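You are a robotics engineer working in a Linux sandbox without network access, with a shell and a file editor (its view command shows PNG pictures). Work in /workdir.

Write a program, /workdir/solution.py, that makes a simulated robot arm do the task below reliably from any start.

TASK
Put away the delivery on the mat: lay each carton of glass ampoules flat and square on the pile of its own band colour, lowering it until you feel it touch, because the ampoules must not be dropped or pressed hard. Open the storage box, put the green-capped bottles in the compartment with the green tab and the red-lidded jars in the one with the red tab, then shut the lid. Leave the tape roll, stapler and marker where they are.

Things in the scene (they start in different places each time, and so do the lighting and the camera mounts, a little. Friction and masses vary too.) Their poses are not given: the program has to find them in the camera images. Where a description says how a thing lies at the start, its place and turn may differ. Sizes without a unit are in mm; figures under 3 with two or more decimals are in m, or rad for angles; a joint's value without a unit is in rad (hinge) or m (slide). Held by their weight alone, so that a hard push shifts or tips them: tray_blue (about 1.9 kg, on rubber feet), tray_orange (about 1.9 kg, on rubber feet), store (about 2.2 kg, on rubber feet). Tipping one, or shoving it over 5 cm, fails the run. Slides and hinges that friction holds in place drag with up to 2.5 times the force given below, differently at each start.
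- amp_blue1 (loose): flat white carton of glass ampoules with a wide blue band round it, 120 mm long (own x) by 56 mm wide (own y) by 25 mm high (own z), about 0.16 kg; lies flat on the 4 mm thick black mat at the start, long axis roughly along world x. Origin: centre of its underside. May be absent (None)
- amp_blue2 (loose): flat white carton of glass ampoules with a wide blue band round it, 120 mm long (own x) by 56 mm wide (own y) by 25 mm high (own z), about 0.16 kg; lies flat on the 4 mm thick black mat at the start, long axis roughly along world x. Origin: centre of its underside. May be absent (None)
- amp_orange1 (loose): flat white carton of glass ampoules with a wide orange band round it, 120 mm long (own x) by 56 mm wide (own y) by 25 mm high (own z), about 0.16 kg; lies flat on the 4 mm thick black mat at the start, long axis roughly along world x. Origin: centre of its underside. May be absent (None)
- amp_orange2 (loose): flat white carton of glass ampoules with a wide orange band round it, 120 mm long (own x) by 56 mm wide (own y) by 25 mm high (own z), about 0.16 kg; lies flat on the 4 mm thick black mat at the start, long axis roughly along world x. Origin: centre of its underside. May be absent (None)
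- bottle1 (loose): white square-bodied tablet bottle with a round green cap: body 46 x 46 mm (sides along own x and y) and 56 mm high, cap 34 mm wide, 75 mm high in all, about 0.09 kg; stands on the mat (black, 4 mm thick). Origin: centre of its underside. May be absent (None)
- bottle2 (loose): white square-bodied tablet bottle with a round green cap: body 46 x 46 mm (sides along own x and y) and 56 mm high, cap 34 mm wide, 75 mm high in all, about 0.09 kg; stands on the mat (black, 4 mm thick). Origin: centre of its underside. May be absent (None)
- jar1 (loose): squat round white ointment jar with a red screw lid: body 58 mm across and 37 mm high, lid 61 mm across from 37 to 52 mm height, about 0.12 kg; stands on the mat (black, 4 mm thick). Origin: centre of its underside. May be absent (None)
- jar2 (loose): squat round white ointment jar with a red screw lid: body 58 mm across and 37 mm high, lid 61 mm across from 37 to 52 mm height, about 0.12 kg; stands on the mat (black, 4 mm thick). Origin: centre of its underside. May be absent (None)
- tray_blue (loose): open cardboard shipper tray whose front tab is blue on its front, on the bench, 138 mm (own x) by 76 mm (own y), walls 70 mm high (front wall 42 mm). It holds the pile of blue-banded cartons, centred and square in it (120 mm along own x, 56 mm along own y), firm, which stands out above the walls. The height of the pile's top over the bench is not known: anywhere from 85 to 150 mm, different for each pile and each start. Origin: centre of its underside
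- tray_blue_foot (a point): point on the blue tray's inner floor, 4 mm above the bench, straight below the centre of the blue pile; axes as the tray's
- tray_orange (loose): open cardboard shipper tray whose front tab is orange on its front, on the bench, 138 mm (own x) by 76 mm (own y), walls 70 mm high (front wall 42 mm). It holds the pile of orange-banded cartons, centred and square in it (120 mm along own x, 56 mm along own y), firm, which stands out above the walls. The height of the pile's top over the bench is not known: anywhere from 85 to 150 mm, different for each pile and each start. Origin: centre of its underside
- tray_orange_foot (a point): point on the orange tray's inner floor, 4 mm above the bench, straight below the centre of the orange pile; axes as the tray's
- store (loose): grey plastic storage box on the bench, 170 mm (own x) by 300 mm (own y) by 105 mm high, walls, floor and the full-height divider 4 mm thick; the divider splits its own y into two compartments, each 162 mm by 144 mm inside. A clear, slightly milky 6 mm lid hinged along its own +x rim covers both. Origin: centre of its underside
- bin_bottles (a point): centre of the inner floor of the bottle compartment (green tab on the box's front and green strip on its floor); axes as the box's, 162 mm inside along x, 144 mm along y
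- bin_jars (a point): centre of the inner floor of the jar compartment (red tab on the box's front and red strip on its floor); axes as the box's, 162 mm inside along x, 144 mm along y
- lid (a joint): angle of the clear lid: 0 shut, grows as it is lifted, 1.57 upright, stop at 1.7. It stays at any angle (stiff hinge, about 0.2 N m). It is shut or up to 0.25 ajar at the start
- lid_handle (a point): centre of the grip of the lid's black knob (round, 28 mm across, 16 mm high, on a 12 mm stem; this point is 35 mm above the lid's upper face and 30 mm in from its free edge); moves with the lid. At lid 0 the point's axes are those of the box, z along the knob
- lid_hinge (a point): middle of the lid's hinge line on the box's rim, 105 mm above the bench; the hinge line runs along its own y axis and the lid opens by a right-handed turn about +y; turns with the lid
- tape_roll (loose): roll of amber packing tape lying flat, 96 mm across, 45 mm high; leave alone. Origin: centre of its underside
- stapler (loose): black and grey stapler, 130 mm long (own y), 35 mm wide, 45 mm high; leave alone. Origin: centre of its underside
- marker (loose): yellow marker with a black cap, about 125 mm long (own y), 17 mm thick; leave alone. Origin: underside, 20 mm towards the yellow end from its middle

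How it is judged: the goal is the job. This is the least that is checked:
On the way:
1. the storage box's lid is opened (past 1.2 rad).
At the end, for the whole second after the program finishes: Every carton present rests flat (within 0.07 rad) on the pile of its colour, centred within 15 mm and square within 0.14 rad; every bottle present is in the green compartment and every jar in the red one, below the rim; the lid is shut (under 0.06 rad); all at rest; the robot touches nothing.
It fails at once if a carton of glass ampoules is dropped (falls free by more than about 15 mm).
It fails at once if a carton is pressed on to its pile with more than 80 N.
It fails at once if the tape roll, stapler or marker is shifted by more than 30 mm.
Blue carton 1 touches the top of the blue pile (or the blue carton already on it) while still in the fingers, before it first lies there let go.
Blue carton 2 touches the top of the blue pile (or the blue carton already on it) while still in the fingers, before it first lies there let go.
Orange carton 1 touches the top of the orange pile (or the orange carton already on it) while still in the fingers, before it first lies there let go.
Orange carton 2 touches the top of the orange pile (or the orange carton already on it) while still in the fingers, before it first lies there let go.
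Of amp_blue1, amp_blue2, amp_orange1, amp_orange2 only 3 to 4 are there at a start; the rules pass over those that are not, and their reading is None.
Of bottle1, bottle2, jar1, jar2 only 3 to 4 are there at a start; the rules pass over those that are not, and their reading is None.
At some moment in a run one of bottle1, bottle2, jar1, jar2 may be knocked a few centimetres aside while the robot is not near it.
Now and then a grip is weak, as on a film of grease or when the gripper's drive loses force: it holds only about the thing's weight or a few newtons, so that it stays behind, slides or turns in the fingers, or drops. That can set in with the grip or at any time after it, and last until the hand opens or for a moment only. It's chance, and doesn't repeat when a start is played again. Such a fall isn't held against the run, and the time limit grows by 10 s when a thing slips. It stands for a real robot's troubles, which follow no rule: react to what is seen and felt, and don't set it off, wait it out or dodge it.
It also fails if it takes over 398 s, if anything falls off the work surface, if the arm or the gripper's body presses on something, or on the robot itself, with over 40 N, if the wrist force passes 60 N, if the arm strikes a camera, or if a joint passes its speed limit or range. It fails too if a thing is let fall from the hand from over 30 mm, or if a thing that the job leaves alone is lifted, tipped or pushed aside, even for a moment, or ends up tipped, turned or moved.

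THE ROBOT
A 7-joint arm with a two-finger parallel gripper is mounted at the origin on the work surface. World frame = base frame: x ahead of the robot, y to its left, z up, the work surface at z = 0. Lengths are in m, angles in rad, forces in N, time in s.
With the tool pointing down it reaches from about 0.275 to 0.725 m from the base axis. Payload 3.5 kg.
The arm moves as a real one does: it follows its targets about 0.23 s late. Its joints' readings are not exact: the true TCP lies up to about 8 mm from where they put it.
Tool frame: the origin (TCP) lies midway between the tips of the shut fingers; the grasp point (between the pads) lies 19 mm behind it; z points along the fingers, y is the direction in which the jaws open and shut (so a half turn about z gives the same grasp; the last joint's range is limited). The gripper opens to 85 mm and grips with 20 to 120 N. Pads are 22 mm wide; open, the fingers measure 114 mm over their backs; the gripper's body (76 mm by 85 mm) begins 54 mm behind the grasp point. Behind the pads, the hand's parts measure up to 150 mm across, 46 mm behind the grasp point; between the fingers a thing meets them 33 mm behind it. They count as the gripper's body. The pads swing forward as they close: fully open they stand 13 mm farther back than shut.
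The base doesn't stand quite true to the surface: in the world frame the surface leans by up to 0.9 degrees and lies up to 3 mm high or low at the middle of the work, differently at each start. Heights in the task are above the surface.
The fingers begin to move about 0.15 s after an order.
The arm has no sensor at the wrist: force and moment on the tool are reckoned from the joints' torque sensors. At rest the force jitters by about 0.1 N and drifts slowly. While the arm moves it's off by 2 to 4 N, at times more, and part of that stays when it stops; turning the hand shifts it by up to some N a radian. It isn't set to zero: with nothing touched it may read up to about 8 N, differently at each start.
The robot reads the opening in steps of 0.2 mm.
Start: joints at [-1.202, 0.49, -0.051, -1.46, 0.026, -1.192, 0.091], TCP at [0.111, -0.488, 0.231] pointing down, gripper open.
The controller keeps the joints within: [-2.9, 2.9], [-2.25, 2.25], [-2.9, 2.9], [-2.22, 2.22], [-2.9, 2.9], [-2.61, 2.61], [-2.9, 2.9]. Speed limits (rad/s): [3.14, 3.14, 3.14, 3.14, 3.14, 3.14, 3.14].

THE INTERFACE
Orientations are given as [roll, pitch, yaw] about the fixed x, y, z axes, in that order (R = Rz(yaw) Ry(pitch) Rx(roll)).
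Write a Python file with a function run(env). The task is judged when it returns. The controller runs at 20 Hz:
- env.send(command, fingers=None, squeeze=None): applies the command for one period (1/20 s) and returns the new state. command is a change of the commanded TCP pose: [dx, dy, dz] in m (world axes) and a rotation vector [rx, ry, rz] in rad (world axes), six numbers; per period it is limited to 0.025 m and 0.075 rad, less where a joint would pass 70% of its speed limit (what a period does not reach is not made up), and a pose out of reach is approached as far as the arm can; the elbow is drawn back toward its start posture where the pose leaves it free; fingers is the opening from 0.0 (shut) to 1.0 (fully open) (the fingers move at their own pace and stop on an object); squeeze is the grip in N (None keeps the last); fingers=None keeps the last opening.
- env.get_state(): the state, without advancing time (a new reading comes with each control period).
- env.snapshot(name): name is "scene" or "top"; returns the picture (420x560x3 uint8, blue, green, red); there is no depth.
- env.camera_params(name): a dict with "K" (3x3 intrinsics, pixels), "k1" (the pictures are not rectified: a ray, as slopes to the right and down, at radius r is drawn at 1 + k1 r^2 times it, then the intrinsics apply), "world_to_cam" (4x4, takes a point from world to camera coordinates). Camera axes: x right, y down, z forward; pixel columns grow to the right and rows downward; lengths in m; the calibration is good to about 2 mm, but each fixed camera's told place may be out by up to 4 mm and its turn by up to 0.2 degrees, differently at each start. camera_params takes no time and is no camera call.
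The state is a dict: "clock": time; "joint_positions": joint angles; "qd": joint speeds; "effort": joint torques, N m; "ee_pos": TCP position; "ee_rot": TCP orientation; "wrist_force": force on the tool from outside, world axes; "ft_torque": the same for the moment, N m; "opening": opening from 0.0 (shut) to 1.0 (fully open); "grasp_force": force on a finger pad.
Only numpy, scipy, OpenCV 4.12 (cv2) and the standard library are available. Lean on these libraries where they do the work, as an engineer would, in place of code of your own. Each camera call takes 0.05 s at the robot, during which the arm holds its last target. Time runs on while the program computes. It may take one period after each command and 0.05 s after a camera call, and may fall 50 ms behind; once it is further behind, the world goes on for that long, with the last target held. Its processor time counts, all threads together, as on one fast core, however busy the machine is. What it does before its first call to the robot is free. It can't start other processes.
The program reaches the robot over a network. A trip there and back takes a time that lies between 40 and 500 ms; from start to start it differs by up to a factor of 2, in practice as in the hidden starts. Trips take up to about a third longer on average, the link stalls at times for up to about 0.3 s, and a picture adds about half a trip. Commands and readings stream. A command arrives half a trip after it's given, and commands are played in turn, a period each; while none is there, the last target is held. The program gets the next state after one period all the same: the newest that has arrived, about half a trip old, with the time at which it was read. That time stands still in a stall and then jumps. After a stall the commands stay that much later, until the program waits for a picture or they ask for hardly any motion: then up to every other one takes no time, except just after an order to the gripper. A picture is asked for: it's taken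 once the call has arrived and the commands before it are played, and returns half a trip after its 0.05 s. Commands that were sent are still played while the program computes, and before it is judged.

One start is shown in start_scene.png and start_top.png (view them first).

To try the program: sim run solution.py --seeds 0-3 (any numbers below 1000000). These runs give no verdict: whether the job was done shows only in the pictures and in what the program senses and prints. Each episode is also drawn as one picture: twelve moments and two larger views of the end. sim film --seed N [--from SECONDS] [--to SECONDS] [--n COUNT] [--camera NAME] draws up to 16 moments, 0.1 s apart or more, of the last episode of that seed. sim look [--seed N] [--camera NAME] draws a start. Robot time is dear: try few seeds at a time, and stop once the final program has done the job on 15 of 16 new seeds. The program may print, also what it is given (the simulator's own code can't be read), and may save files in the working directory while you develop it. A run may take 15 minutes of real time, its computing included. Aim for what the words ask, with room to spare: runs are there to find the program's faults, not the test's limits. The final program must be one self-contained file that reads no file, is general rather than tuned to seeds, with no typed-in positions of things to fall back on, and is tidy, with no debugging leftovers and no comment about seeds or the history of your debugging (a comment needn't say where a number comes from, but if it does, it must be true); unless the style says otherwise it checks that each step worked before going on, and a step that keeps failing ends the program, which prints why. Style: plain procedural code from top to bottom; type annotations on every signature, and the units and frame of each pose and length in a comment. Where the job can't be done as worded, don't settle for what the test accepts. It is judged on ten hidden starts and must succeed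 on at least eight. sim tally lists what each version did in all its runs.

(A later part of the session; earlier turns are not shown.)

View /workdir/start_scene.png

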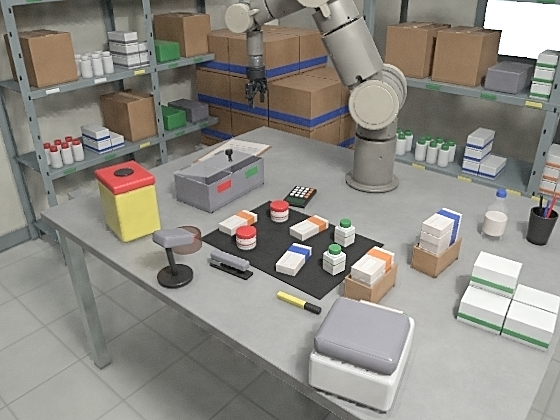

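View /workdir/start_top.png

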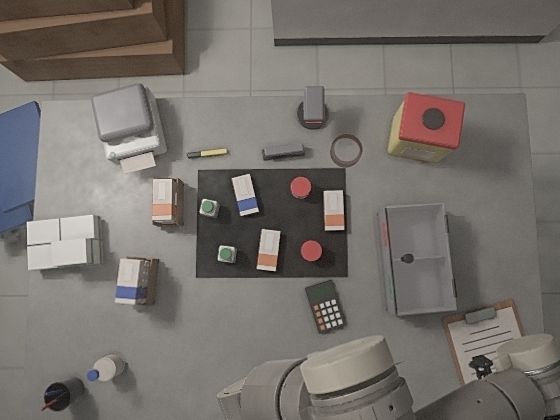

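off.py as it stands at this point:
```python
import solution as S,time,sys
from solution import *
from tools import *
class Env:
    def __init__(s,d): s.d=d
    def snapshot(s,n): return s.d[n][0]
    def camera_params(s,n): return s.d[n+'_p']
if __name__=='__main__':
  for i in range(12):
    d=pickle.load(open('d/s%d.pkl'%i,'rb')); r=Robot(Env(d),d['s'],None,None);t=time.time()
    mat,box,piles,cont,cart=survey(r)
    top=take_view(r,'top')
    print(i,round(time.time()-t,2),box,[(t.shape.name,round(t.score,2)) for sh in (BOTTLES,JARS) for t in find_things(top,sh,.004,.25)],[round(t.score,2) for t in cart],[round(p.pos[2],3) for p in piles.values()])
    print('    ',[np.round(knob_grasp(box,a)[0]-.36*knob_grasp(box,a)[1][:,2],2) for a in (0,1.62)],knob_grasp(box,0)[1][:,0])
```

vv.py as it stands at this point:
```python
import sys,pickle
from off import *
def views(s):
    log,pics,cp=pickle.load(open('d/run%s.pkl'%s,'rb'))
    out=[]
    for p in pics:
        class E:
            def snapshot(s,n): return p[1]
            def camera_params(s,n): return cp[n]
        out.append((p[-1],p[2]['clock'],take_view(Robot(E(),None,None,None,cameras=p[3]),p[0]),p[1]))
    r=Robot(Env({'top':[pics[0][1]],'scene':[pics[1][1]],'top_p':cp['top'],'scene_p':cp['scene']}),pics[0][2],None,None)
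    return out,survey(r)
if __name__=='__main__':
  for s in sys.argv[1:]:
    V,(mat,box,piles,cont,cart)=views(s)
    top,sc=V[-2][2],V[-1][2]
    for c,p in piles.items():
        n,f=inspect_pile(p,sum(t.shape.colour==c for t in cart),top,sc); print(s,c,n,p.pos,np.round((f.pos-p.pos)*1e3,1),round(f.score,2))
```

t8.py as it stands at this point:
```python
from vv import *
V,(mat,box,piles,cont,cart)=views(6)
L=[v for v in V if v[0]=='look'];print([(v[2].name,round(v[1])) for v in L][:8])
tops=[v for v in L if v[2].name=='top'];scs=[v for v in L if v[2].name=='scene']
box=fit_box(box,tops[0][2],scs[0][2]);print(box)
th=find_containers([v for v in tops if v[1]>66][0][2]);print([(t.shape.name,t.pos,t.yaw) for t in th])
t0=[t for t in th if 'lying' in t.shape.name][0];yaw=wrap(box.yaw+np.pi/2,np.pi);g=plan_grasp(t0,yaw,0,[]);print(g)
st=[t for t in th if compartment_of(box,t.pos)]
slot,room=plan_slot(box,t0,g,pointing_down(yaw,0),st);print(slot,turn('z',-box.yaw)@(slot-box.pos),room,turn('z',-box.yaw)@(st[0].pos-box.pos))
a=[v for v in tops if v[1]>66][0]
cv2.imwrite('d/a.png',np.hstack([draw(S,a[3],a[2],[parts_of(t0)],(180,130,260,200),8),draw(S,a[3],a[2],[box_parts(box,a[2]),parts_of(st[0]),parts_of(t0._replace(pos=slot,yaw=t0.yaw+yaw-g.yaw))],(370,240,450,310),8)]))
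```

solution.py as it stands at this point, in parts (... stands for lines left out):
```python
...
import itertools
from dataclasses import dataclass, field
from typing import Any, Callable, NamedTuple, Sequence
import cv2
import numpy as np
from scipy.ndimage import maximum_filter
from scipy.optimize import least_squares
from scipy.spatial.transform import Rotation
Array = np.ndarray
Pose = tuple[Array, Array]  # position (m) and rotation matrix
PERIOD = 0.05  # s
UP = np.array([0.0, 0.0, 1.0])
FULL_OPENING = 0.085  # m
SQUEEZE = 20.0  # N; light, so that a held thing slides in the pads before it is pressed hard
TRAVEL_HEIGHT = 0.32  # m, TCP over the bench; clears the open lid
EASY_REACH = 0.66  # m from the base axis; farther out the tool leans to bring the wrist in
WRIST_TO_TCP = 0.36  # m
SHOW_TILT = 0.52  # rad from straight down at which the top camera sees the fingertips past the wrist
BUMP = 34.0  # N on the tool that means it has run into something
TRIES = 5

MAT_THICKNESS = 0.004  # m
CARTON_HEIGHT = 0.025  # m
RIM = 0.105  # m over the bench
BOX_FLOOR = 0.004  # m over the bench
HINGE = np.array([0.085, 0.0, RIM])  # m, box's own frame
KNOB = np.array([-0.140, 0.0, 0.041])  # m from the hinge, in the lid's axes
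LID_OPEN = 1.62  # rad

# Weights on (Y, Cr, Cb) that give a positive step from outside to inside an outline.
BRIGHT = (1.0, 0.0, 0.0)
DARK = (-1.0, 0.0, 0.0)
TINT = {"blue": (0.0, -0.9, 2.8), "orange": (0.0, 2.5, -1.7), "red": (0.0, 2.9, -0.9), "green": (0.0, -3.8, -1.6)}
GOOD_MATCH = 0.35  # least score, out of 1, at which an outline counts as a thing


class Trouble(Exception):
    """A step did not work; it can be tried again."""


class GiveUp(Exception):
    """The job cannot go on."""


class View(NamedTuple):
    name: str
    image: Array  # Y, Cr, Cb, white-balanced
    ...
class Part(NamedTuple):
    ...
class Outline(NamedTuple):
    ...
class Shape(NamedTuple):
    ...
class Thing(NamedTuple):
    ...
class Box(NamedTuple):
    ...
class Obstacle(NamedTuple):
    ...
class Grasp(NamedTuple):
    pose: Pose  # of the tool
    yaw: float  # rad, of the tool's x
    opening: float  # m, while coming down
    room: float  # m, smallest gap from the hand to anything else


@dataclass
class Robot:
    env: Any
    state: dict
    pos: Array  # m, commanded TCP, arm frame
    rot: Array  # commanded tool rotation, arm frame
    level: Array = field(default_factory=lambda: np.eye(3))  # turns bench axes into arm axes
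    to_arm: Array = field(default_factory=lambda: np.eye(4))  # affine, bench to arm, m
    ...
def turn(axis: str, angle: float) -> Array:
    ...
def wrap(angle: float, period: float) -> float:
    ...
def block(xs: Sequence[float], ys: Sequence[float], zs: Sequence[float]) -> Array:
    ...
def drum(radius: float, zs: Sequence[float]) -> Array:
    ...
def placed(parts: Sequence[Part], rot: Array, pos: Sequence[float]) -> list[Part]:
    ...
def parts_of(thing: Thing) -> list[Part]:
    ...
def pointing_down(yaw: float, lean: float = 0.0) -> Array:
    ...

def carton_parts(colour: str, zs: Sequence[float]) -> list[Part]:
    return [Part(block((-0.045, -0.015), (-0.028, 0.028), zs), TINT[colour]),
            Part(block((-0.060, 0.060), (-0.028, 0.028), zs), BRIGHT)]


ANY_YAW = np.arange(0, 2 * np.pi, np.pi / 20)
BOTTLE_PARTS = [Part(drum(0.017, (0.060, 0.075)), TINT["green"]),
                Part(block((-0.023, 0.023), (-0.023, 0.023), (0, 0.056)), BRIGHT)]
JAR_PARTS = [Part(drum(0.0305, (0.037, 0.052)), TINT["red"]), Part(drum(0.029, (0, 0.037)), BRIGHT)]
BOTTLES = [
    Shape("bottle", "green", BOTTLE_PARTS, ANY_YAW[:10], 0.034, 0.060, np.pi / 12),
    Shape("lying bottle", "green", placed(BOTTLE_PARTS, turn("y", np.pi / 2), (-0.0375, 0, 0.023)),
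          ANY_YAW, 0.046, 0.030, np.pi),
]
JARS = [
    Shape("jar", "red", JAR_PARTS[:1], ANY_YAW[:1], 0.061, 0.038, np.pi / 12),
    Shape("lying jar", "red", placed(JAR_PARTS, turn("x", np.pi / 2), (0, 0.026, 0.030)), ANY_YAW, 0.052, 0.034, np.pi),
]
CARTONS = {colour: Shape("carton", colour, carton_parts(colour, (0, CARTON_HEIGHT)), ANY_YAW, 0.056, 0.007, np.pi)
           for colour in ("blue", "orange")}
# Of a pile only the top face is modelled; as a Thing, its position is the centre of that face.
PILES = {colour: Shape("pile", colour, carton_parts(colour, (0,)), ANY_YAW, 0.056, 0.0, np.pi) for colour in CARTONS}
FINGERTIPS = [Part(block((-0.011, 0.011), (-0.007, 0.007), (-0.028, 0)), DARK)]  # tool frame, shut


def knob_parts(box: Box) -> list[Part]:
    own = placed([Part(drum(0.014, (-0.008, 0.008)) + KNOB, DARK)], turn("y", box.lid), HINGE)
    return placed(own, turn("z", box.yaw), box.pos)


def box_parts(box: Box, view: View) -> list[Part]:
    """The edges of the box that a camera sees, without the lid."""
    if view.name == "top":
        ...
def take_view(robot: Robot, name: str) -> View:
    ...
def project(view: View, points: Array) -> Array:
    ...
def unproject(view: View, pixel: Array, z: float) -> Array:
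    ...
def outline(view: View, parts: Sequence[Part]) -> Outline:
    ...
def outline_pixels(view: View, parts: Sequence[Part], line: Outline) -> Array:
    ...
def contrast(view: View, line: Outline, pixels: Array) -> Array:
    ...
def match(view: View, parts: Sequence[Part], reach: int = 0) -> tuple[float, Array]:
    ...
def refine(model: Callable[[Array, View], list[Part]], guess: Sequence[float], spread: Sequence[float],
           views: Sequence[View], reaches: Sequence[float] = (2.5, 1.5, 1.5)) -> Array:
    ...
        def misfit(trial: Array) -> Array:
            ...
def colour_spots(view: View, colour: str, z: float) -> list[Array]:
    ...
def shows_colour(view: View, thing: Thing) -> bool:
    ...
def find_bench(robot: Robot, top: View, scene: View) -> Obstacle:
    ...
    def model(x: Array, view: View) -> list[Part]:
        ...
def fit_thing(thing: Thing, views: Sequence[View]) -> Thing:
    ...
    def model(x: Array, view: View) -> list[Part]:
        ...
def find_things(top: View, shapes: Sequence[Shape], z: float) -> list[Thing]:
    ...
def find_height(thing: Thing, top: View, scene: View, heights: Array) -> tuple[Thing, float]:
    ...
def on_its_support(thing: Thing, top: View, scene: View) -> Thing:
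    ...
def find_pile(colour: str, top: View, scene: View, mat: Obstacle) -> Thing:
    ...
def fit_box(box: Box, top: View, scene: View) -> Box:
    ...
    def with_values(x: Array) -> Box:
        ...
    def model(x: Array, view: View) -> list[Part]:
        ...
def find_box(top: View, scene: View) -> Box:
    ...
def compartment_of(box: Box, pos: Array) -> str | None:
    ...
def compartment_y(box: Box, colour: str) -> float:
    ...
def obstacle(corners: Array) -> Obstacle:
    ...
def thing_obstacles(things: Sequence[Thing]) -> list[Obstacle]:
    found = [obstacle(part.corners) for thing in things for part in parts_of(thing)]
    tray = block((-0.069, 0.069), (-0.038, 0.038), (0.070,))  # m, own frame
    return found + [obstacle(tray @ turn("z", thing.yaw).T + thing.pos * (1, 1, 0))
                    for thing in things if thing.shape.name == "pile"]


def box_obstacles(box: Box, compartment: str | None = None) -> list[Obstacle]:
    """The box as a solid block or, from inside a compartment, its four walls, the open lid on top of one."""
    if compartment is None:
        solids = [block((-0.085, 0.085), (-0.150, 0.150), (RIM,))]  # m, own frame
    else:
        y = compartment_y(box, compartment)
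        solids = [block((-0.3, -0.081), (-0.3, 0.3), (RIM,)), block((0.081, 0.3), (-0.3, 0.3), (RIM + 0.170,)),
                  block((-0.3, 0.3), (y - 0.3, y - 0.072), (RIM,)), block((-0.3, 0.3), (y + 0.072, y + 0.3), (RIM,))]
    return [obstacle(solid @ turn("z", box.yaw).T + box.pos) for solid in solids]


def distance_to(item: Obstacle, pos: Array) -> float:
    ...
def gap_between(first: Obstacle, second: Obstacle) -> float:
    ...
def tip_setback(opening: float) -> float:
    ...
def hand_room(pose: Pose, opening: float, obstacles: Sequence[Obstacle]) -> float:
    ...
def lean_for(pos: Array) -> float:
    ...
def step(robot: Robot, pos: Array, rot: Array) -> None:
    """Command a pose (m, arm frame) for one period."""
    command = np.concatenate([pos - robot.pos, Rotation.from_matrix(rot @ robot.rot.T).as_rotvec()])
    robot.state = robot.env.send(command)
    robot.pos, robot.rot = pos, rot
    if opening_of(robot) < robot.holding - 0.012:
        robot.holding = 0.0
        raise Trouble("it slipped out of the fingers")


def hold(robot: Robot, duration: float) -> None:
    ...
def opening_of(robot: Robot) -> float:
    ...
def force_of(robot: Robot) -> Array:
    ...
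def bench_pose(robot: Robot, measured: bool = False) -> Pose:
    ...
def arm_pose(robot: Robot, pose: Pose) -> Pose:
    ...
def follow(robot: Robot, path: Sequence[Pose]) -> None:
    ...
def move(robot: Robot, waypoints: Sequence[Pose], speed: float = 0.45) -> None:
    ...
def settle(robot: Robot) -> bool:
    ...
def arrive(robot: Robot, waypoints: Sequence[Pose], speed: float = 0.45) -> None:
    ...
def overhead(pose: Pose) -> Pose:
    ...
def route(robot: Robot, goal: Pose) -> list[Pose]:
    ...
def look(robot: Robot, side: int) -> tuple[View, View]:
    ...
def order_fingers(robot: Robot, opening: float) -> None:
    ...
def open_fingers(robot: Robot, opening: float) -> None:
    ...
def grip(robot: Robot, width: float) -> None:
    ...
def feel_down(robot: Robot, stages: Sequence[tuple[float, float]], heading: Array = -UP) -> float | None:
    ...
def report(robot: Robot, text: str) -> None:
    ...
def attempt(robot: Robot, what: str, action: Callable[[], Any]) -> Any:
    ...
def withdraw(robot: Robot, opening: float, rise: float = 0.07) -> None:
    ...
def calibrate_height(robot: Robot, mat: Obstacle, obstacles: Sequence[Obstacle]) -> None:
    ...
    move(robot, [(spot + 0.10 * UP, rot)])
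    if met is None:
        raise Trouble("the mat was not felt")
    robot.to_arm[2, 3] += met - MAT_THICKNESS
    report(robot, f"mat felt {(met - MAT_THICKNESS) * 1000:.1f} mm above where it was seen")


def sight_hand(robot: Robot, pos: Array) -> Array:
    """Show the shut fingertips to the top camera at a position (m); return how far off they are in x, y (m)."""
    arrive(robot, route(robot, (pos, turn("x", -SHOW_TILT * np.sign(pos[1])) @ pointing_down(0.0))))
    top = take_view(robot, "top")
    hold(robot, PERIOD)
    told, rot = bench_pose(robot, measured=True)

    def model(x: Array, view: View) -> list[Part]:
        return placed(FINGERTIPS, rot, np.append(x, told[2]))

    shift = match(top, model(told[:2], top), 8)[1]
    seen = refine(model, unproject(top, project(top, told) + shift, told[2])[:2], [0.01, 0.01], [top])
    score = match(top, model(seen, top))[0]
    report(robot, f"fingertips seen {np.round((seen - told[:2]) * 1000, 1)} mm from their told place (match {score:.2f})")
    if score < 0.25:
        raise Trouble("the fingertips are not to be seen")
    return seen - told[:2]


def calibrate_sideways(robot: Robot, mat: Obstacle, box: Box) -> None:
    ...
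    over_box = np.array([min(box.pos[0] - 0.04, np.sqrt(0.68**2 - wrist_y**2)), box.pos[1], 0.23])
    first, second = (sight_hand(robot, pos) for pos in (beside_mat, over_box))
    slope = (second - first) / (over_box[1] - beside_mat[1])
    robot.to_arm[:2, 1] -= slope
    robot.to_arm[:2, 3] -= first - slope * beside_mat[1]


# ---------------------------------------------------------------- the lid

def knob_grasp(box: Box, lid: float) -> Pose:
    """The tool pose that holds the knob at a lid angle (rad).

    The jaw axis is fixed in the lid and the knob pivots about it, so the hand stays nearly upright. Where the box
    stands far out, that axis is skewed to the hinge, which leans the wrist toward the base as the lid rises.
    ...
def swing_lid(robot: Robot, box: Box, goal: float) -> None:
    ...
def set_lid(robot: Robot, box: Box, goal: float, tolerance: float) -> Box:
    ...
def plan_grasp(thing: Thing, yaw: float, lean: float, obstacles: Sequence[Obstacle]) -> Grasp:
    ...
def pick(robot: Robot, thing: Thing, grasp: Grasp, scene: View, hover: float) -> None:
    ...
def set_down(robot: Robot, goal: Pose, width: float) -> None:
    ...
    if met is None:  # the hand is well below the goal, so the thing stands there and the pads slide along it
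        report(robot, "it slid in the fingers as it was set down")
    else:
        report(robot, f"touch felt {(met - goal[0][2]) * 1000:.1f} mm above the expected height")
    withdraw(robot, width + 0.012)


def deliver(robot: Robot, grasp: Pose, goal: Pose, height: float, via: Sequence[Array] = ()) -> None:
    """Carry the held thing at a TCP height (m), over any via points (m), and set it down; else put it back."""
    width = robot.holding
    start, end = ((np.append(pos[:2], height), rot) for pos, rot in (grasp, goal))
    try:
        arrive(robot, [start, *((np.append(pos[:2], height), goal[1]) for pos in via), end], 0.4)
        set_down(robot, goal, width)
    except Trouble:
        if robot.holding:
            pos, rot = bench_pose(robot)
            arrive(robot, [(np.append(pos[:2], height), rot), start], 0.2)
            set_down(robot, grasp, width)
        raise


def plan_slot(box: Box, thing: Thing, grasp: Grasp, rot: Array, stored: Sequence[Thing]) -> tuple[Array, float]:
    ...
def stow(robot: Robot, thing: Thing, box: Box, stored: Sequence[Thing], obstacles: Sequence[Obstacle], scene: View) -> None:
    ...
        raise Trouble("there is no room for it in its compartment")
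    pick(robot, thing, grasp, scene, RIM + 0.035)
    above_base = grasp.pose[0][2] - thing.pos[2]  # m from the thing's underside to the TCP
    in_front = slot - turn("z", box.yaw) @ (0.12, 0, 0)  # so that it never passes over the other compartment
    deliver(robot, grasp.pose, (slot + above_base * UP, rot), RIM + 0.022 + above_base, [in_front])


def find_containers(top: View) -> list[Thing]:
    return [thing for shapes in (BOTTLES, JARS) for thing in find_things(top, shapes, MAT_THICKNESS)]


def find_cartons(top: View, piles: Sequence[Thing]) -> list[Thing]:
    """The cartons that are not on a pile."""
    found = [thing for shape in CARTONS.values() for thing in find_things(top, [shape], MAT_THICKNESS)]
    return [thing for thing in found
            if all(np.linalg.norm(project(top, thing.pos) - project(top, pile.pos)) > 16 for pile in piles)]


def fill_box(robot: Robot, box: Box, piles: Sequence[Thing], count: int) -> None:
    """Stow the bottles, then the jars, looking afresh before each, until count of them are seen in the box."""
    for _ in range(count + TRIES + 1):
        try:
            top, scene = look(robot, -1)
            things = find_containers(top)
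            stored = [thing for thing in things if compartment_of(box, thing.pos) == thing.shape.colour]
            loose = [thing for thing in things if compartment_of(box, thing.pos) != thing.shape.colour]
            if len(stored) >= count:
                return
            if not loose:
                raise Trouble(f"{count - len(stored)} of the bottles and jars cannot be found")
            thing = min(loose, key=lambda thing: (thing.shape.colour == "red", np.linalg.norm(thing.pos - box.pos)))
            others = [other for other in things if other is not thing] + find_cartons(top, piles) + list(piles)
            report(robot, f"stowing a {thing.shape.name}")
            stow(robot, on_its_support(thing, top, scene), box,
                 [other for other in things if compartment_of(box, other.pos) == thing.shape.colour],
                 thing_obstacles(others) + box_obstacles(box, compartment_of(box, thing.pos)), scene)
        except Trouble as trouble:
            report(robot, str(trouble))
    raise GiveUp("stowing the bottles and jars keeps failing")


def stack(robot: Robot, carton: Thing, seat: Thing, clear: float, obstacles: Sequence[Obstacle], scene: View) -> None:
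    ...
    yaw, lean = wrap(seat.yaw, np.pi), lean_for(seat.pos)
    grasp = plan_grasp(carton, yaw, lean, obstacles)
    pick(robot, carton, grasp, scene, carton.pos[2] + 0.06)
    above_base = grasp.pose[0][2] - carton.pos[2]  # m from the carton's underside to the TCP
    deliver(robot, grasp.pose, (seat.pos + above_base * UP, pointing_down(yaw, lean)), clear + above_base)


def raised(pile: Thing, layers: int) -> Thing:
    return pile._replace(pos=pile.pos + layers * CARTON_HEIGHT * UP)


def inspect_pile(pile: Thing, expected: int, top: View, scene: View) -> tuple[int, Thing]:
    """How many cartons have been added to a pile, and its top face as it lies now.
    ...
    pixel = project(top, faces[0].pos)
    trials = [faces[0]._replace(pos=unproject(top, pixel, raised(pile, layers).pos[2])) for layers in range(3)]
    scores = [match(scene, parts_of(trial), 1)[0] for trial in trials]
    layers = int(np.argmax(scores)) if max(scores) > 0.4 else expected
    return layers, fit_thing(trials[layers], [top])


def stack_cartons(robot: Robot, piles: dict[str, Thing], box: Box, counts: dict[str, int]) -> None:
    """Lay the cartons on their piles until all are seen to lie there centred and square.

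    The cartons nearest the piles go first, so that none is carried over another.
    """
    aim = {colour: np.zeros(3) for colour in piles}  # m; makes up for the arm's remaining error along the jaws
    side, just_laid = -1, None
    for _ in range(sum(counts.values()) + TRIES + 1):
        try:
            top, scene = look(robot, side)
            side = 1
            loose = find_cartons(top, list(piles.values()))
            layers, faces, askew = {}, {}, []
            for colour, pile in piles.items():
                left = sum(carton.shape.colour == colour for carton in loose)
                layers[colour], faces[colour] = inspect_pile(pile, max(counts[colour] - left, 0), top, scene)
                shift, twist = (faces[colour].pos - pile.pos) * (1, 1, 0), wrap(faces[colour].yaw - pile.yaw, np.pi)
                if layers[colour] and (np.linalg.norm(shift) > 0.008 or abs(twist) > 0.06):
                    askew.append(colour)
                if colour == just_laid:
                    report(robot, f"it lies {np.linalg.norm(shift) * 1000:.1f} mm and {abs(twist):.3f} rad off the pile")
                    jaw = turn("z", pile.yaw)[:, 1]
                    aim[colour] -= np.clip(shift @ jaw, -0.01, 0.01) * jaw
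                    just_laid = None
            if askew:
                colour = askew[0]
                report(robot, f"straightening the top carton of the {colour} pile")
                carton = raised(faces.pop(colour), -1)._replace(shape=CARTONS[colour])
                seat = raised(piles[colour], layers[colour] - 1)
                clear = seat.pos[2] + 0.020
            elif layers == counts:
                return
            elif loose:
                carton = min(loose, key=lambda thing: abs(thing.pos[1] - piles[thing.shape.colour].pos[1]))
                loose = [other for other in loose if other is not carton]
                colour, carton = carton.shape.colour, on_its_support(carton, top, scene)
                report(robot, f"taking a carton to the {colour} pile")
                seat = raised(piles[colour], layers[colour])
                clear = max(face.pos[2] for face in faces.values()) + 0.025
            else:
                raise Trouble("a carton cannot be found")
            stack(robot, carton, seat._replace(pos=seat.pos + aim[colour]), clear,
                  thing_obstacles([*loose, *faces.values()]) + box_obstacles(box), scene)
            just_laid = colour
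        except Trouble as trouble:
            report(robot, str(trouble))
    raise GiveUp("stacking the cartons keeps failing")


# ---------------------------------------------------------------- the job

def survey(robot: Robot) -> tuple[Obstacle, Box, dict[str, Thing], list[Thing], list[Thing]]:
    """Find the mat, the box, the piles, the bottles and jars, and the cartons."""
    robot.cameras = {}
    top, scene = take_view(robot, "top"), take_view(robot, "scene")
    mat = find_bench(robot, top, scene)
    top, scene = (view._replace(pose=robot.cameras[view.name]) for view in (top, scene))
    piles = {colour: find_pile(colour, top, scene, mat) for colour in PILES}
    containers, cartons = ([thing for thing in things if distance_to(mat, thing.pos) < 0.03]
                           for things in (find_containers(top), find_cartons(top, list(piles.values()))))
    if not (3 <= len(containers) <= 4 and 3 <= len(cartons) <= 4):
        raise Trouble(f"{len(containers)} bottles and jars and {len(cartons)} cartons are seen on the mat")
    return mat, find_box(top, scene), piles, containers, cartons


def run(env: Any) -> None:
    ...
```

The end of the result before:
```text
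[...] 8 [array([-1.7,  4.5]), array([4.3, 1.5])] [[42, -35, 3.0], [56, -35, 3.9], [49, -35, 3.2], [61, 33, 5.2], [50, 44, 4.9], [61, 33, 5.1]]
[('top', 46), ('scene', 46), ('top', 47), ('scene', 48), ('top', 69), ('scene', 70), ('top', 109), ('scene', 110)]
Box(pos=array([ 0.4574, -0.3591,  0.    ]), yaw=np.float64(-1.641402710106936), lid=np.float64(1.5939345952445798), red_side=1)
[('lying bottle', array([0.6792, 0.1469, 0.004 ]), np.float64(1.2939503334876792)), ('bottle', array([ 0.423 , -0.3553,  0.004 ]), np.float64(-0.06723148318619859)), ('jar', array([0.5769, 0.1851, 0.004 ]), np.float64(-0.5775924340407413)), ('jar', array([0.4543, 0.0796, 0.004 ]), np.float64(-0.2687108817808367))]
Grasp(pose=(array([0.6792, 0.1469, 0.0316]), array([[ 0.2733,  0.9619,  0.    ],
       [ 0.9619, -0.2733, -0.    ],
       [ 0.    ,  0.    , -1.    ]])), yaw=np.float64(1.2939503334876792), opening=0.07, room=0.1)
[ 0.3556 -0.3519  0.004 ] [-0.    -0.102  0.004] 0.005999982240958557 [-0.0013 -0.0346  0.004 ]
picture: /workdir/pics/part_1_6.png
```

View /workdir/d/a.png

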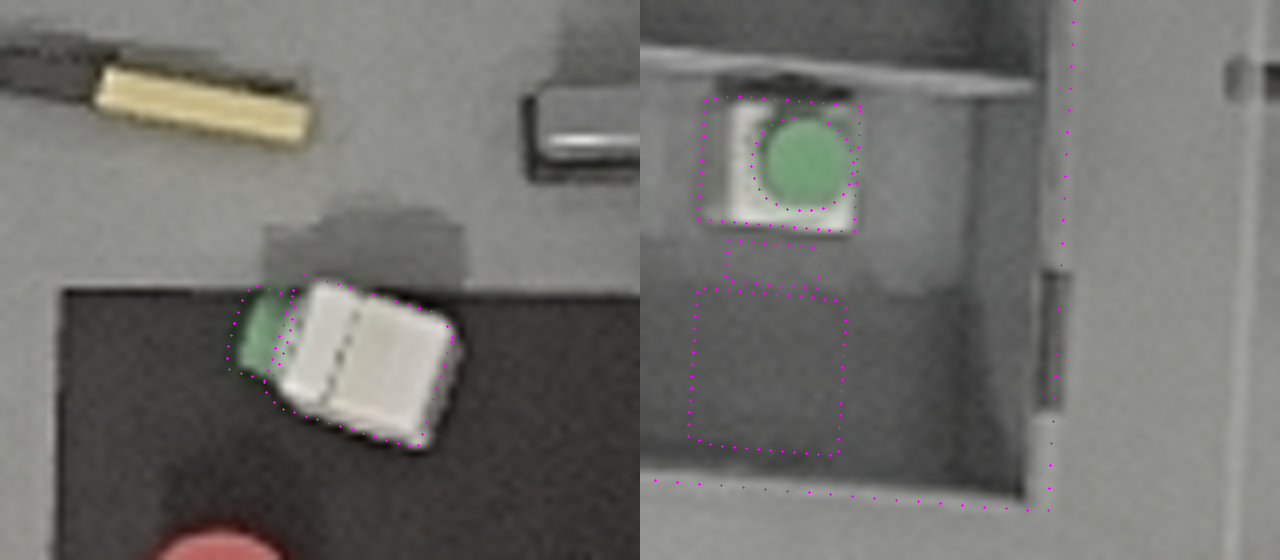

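```bash
cd /workdir; python3 - <<'E'
exec(open('ed.py').read())
between("BOTTLE_PARTS = ","JAR_PARTS",'''BOTTLE_PARTS = [Part(drum(0.017, (0.062, 0.075)), TINT["green"]),
                Part(np.vstack([block((-0.023, 0.023), (-0.023, 0.023), (0, 0.052)), drum(0.017, (0.061,))]), BRIGHT)]
''')
between("FINGERTIPS = ","\n\ndef knob_parts","")
between("def sight_hand(","# ---------------------------------------------------------------- the lid",'''def sight_hand(robot: Robot, pos: Array) -> tuple[complex, complex]:
    """Show the shut fingertips to the top camera at a position (m); return their seen and told x + iy (m)."""
    arrive(robot, route(robot, (pos, turn("x", -SHOW_TILT * np.sign(pos[1])) @ pointing_down(0.0))))
    top = take_view(robot, "top")
    hold(robot, PERIOD)
    told, rot = bench_pose(robot, measured=True)

    def model(x: Array, view: View) -> list[Part]:
        # x: the TCP's x, y (m), and the length of finger (m) that shows dark, which varies with the light
        return placed([Part(block((-0.011, 0.011), (-0.005, 0.005), (-x[2], 0)), DARK)], rot, (x[0], x[1], told[2]))

    shift = match(top, model(np.append(told[:2], 0.028), top), 8)[1]
    rough = unproject(top, project(top, told) + shift, told[2])
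    seen = refine(model, [*rough[:2], 0.028], [0.01] * 3, [top], (3, 2, 1.5))
    if match(top, model(seen, top))[0] < 0.22:
        raise Trouble("the fingertips are not to be seen")
    report(robot, f"fingertips seen {np.round((seen[:2] - told[:2]) * 1000, 1)} mm from their told place")
    return complex(*seen[:2]), complex(*told[:2])


def calibrate_sideways(robot: Robot, mat: Obstacle, box: Box) -> None:
    """Sight the hand against plain ground on both sides of the work, and fit a shift, a turn and a scale."""
    beside_mat = np.array([mat.footprint[:, 0].min() - 0.045, mat.footprint[:, 1].max() - 0.07, 0.17])  # m
    wrist_y = abs(box.pos[1]) + WRIST_TO_TCP * np.sin(SHOW_TILT)
    over_box = np.array([min(box.pos[0] - 0.04, np.sqrt(0.68**2 - wrist_y**2)), box.pos[1], 0.23])  # m
    (seen1, told1), (seen2, told2) = (sight_hand(robot, pos) for pos in (beside_mat, over_box))
    factor = (told2 - told1) / (seen2 - seen1)
    shift = told1 - factor * seen1
    if abs(factor - 1) > 0.035:
        raise Trouble("the two sightings disagree")
    correction = np.eye(4)
    correction[:2] = [[factor.real, -factor.imag, 0, shift.real], [factor.imag, factor.real, 0, shift.imag]]
    robot.to_arm = robot.to_arm @ correction


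''')
rep('''def box_obstacles(''','''def clutter_obstacles(top: View, known: Sequence[Obstacle]) -> list[Obstacle]:
    """Small dark or coloured things on the bare bench, such as the tape roll and the stapler, all taken as tall."""
    light = top.image[..., 0]
    odd = (light < 0.65 * cv2.morphologyEx(light, cv2.MORPH_CLOSE, np.ones((25, 25)))).astype(np.uint8)
    odd[np.linalg.norm(top.image[..., 1:], axis=2) > 7] = 1
    for item in known:
        corners = np.array([(*xy, z) for xy in item.footprint for z in (0, item.top)])
        hull = cv2.convexHull(np.int32(np.round(project(top, corners))))
        cv2.fillConvexPoly(odd, hull, 0)
        cv2.polylines(odd, [hull], True, 0, 4)
    blobs = cv2.findContours(odd, cv2.RETR_EXTERNAL, cv2.CHAIN_APPROX_SIMPLE)[0]
    hulls = [cv2.convexHull(blob)[:, 0] for blob in blobs if 7 < min(cv2.minAreaRect(blob)[1]) < 50]  # pixels
    return [Obstacle(np.float32([unproject(top, pixel, CLUTTER_HEIGHT / 2)[:2] for pixel in hull]), CLUTTER_HEIGHT)
            for hull in hulls]


def box_obstacles(''')
rep("RIM = 0.105","CLUTTER_HEIGHT = 0.045  # m, of the tallest things that are to be left alone\nRIM = 0.105")
between("def deliver(","def find_containers(",'''def deliver(robot: Robot, grasp: Pose, over: Sequence[Array], height: float, goal: Pose) -> None:
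    """Carry the held thing at a TCP height (m) over some places (m) and set it down; failing that, put it back."""
    width = robot.holding
    start = (np.append(grasp[0][:2], height), grasp[1])
    try:
        arrive(robot, [start, *((np.append(pos[:2], height), goal[1]) for pos in over)], 0.4)
        set_down(robot, goal, width)
    except Trouble:
        if robot.holding:
            pos, rot = bench_pose(robot)
            arrive(robot, [(np.append(pos[:2], height), rot), start], 0.2)
            set_down(robot, grasp, width)
        raise


def plan_slot(box: Box, thing: Thing, grasp: Grasp, rot: Array, stored: Sequence[Thing]) -> tuple[Thing, float]:
    """A thing as it will stand in its compartment, put there with a tool rotation, and the room (m) round it.

    The first thing goes to the end farther from the base, into a corner if the hand allows, so that a second fits.
    """
    others = thing_obstacles(stored) + box_obstacles(box, thing.shape.colour)
    turned = thing._replace(pos=np.zeros(3), yaw=thing.yaw + np.arctan2(rot[1, 0], rot[0, 0]) - grasp.yaw)
    own = obstacle(np.concatenate([part.corners for part in parts_of(turned)]))
    options = []
    for x, y in itertools.product((0, -0.01, 0.01, -0.025, 0.025, -0.045), np.arange(-0.042, 0.043, 0.0035)):  # m, own axes
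        slot = box.pos + turn("z", box.yaw) @ (x, compartment_y(box, thing.shape.colour) + y, BOX_FLOOR)
        room = min(gap_between(own._replace(footprint=np.float32(own.footprint + slot[:2])), other) for other in others)
        if room > -0.005:
            pose = (slot + grasp.pose[0] - thing.pos, rot)
            room = min(room, hand_room(pose, thing.shape.width + 0.012, others) - 0.004)
        if stored:
            merit = min(room, 0.02) - 0.02 * abs(x)
        else:
            merit = min(room, 0.006) + 0.3 * min(room, 0.01) + 0.4 * abs(y) - 0.03 * x + 0.01 * np.linalg.norm(slot)
        options.append((merit, turned._replace(pos=slot), room))
    return max(options, key=lambda option: option[0])[1:]


def stow(robot: Robot, thing: Thing, box: Box, stored: Sequence[Thing], obstacles: Sequence[Obstacle], scene: View) -> Thing:
    """Carry one bottle or jar into its compartment, which holds the stored things; return it as it was put."""
    yaw = wrap(box.yaw + np.pi / 2, np.pi)  # the jaws lie along the compartment's longer side
    slot = thing
    for _ in range(2):  # the lean and the slot depend on each other
        lean = lean_for(slot.pos)
        grasp, rot = plan_grasp(thing, yaw, lean, obstacles), pointing_down(yaw, lean)
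        slot, room = plan_slot(box, thing, grasp, rot, stored)
    if room < -0.003:
        raise Trouble("there is no room for it in its compartment")
    pick(robot, thing, grasp, scene, RIM + 0.035)
    above_base = grasp.pose[0][2] - thing.pos[2]  # m from the thing's underside to the TCP
    middle = box.pos + turn("z", box.yaw) @ (0, compartment_y(box, thing.shape.colour), 0)
    entry = slot.pos + 0.18 * (middle - slot.pos)  # it passes the rim a little farther from the walls
    in_front = entry - turn("z", box.yaw) @ (0.11, 0, 0)  # and never passes over the other compartment
    try:
        deliver(robot, grasp.pose, [in_front, entry], RIM + 0.022 + above_base, (slot.pos + above_base * UP, rot))
    except Slipped:
        if compartment_of(box, bench_pose(robot, measured=True)[0]) != thing.shape.colour:
            raise
        report(robot, "it slipped out of the fingers into its compartment")
    return slot


''')
rep('''class GiveUp(''','''class Slipped(Trouble):
    """The held thing has left the fingers."""


class GiveUp(''')
rep('raise Trouble("it slipped out','raise Slipped("it slipped out')
between("def fill_box(","def raised(",'''def fill_box(robot: Robot, box: Box, piles: Sequence[Thing], clutter: Sequence[Obstacle], count: int) -> None:
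    """Stow the bottles, then the jars, looking afresh before each, until count of them are in the box."""
    put: list[Thing] = []  # what the hand has left in the box; it stands in for things not recognised there
    for _ in range(count + TRIES + 1):
        try:
            top, scene = look(robot, -1)
            things = find_containers(top)
            loose = [thing for thing in things if compartment_of(box, thing.pos) != thing.shape.colour]
            if len(things) - len(loose) >= count or (not loose and len(put) >= count):
                return
            if not loose:
                raise Trouble("a bottle or jar cannot be found")
            thing = min(loose, key=lambda thing: (thing.shape.colour == "red", np.linalg.norm(thing.pos - box.pos)))
            seen, left = ([other for other in group if compartment_of(box, other.pos) == thing.shape.colour]
                          for group in (things, put))
            others = [other for other in things if other is not thing] + find_cartons(top, piles) + list(piles)
            obstacles = thing_obstacles(others) + box_obstacles(box, compartment_of(box, thing.pos)) + list(clutter)
            report(robot, f"stowing a {thing.shape.name}")
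            put.append(stow(robot, on_its_support(thing, top, scene), box, seen or left, obstacles, scene))
        except Trouble as trouble:
            report(robot, str(trouble))
    raise GiveUp("stowing the bottles and jars keeps failing")


def stack(robot: Robot, carton: Thing, seat: Thing, clear: float, obstacles: Sequence[Obstacle], scene: View) -> None:
    """Lay a carton on the face of a pile, carrying its underside at a height of clear (m)."""
    yaw, lean = wrap(seat.yaw, np.pi), lean_for(seat.pos)
    grasp = plan_grasp(carton, yaw, lean, obstacles)
    pick(robot, carton, grasp, scene, carton.pos[2] + 0.06)
    above_base = grasp.pose[0][2] - carton.pos[2]  # m from the carton's underside to the TCP
    deliver(robot, grasp.pose, [seat.pos], clear + above_base, (seat.pos + above_base * UP, pointing_down(yaw, lean)))


''')
rep("def stack_cartons(robot: Robot, piles: dict[str, Thing], box: Box, counts: dict[str, int])","def stack_cartons(robot: Robot, piles: dict[str, Thing], fixed: Sequence[Obstacle], counts: dict[str, int])")
rep("thing_obstacles([*loose, *faces.values()]) + box_obstacles(box), scene)","thing_obstacles([*loose, *faces.values()]) + list(fixed), scene)")
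s=s[:s.index("def survey(")]+'''def survey(robot: Robot) -> Layout:
    """Find everything from the start pose, where the arm hides nothing."""
    robot.cameras = {}
    top, scene = take_view(robot, "top"), take_view(robot, "scene")
    mat = find_bench(robot, top, scene)
    top, scene = (view._replace(pose=robot.cameras[view.name]) for view in (top, scene))
    box = find_box(top, scene)
    piles = {colour: find_pile(colour, top, scene, mat) for colour in PILES}
    containers, cartons = ([thing for thing in things if distance_to(mat, thing.pos) < 0.06]
                           for things in (find_containers(top), find_cartons(top, list(piles.values()))))
    if not (3 <= len(containers) <= 4 and 3 <= len(cartons) <= 4):
        raise Trouble(f"{len(containers)} bottles and jars and {len(cartons)} cartons are seen on the mat")
    known = thing_obstacles([*containers, *cartons, *piles.values()]) + box_obstacles(box)
    return Layout(mat, box, piles, containers, cartons, clutter_obstacles(top, [mat, *known]))


def run(env: Any) -> None:
    cv2.setNumThreads(1)
    state = env.get_state()
    robot = Robot(env, state, np.array(state["ee_pos"]), Rotation.from_euler("xyz", state["ee_rot"]).as_matrix())
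    try:
        mat, box, piles, containers, cartons, clutter = attempt(robot, "the survey", lambda: survey(robot))
        attempt(robot, "touching the mat", lambda: calibrate_height(robot, mat, thing_obstacles(containers + cartons)))
        attempt(robot, "sighting the hand", lambda: calibrate_sideways(robot, mat, box))
        box = set_lid(robot, box, LID_OPEN, 0.10)
        fill_box(robot, box, list(piles.values()), clutter, len(containers))
        box = set_lid(robot, box, 0.0, 0.04)
        counts = {colour: sum(carton.shape.colour == colour for carton in cartons) for colour in piles}
        stack_cartons(robot, piles, box_obstacles(box) + clutter, counts)
        report(robot, "everything is put away")
    except GiveUp as reason:
        report(robot, f"stopping: {reason}")
'''
rep('''@dataclass
class Robot''','''class Layout(NamedTuple):
    mat: Obstacle
    box: Box
    piles: dict[str, Thing]  # by band colour
    containers: list[Thing]  # the bottles and jars
    cartons: list[Thing]
    clutter: list[Obstacle]


@dataclass
class Robot''')
save()
v=open('vv.py').read().replace("return out,survey(r)","return out,survey(r)[:5]");open('vv.py','w').write(v)
E
sed -i 's/^slot,room=plan_slot(box,t0,g,pointing_down(yaw,0),st);/slot,room=plan_slot(box,t0,g,pointing_down(yaw,0),st);slot=slot.pos;/' t8.py; python3 t8.py | tail -1; cp d/a.png d/m.png
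cat > t9.py <<'E'
from off import *
ims=[]
for i in range(12):
    d=pickle.load(open('d/s%d.pkl'%i,'rb')); r=Robot(Env(d),d['s'],None,None)
    mat,box,piles,cont,cart,cl=survey(r);top=take_view(r,'top');im=d['top'][0].copy()
    for o in cl: cv2.polylines(im,[np.int32(project(top,np.c_[o.footprint,np.full(len(o.footprint),.02)]).round())],True,(255,0,255))
    ims.append(cv2.resize(im[100:350,120:420],None,fx=1.6,fy=1.6))
    st=[];out=[];yaw=wrap(box.yaw+np.pi/2,np.pi)
    for t0 in cont+([cont[0]._replace(shape=BOTTLES[1])] if i<3 else []):
        slot=t0;same=[o for o in st if o.shape.colour==t0.shape.colour][:1]
        for _ in range(2):
            lean=lean_for(slot.pos);g=plan_grasp(t0,yaw,lean,thing_obstacles([o for o in cont+cart+list(piles.values()) if o.pos is not t0.pos])+box_obstacles(box)+cl);slot,room=plan_slot(box,t0,g,pointing_down(yaw,lean),same)
        st.append(slot);out.append((t0.shape.name,round(t0.score,2),round(g.room*1e3),(turn('z',-box.yaw)@(slot.pos-box.pos)*1e3)[:2].round().tolist(),round(room*1e3,1)))
    print(i,out,[round(1e3*plan_grasp(c,0,lean_for(piles[c.shape.colour].pos),thing_obstacles([o for o in cart+list(piles.values()) if o is not c])+box_obstacles(box)+cl).room) for c in cart])
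cv2.imwrite('d/a.png',np.vstack([np.hstack(ims[j:j+4]) for j in (0,4,8)]))
E
python3 t9.py
```

View /workdir/d/a.png

View /workdir/d/m.png

```text
[ 0.3591 -0.3521  0.004 ] [-0.     -0.0985  0.004 ] 0.003095305462023736 [-0.0008 -0.0347  0.004 ]
0 [('bottle', 0.57, 100, [-25.0, -32.0], 7.0), ('bottle', 0.57, 100, [-10.0, -102.0], 21.0), ('jar', 0.68, 27, [0.0, 109.0], 6.5), ('lying bottle', 0.57, 100, [-0.0, -98.0], 5.5)] [34, 100, 100]
1 [('bottle', 0.59, 44, [-25.0, -32.0], 7.0), ('bottle', 0.58, 56, [-10.0, -102.0], 21.0), ('jar', 0.7, 38, [0.0, 109.0], 6.5), ('jar', 0.69, 38, [0.0, 39.0], 6.5), ('lying bottle', 0.59, 68, [0.0, -98.0], 5.5)] [48, 28, 31, 24]
2 [('bottle', 0.56, 100, [-25.0, -32.0], 7.0), ('jar', 0.65, 100, [-0.0, 109.0], 6.5), ('jar', 0.65, 28, [0.0, 39.0], 6.5), ('lying bottle', 0.56, 24, [0.0, -98.0], 5.5)] [57, 84, 55, 78]
3 [('bottle', 0.58, 70, [-25.0, -32.0], 7.0), ('bottle', 0.57, 74, [-10.0, -102.0], 21.0), ('jar', 0.66, 54, [0.0, 109.0], 6.5)] [14, 15, 40]
4 [('bottle', 0.56, 63, [-25.0, -32.0], 7.0), ('bottle', 0.5, 50, [-10.0, -102.0], 21.0), ('jar', 0.64, 100, [0.0, 109.0], 6.5), ('jar', 0.63, 100, [-0.0, 39.0], 6.5)] [100, 25, 27]
5 [('bottle', 0.59, 100, [-25.0, -32.0], 7.0), ('bottle', 0.59, 100, [-10.0, -102.0], 21.0), ('jar', 0.68, 15, [-0.0, 109.0], 6.5), ('jar', 0.68, 26, [-0.0, 39.0], 6.5)] [17, 12, 100]
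6 [('bottle', 0.56, 100, [-25.0, -32.0], 7.0), ('bottle', 0.48, 100, [-10.0, -102.0], 21.0), ('jar', 0.67, 59, [0.0, 109.0], 6.5), ('jar', 0.63, 100, [-0.0, 39.0], 6.5)] [23, 80, 100, 24]
7 [('bottle', 0.59, 54, [-25.0, -32.0], 7.0), ('bottle', 0.58, 40, [-10.0, -102.0], 21.0), ('jar', 0.68, 100, [-0.0, 109.0], 6.5), ('jar', 0.68, 100, [-0.0, 39.0], 6.5)] [45, 80, 34, 71]
8 [('bottle', 0.55, 100, [-25.0, -32.0], 7.0), ('jar', 0.65, 100, [-0.0, 109.0], 6.5), ('jar', 0.65, 100, [-0.0, 39.0], 6.5)] [16, 15, 84]
9 [('bottle', 0.6, 95, [-25.0, -32.0], 7.0), ('bottle', 0.6, 88, [-10.0, -102.0], 21.0), ('jar', 0.63, 100, [0.0, 109.0], 6.5)] [10, 72, 24, 12]
10 [('bottle', 0.54, 100, [-25.0, -32.0], 7.0), ('bottle', 0.52, 100, [-10.0, -102.0], 21.0), ('jar', 0.64, 37, [-0.0, 109.0], 6.5), ('jar', 0.64, 53, [0.0, 39.0], 6.5)] [22, 25, 24]
11 [('bottle', 0.56, 51, [-25.0, -32.0], 7.0), ('bottle', 0.54, 100, [-10.0, -102.0], 21.0), ('jar', 0.58, 32, [-0.0, 109.0], 6.5), ('jar', 0.57, 52, [-0.0, 39.0], 6.5)] [40, 87, 33]
```

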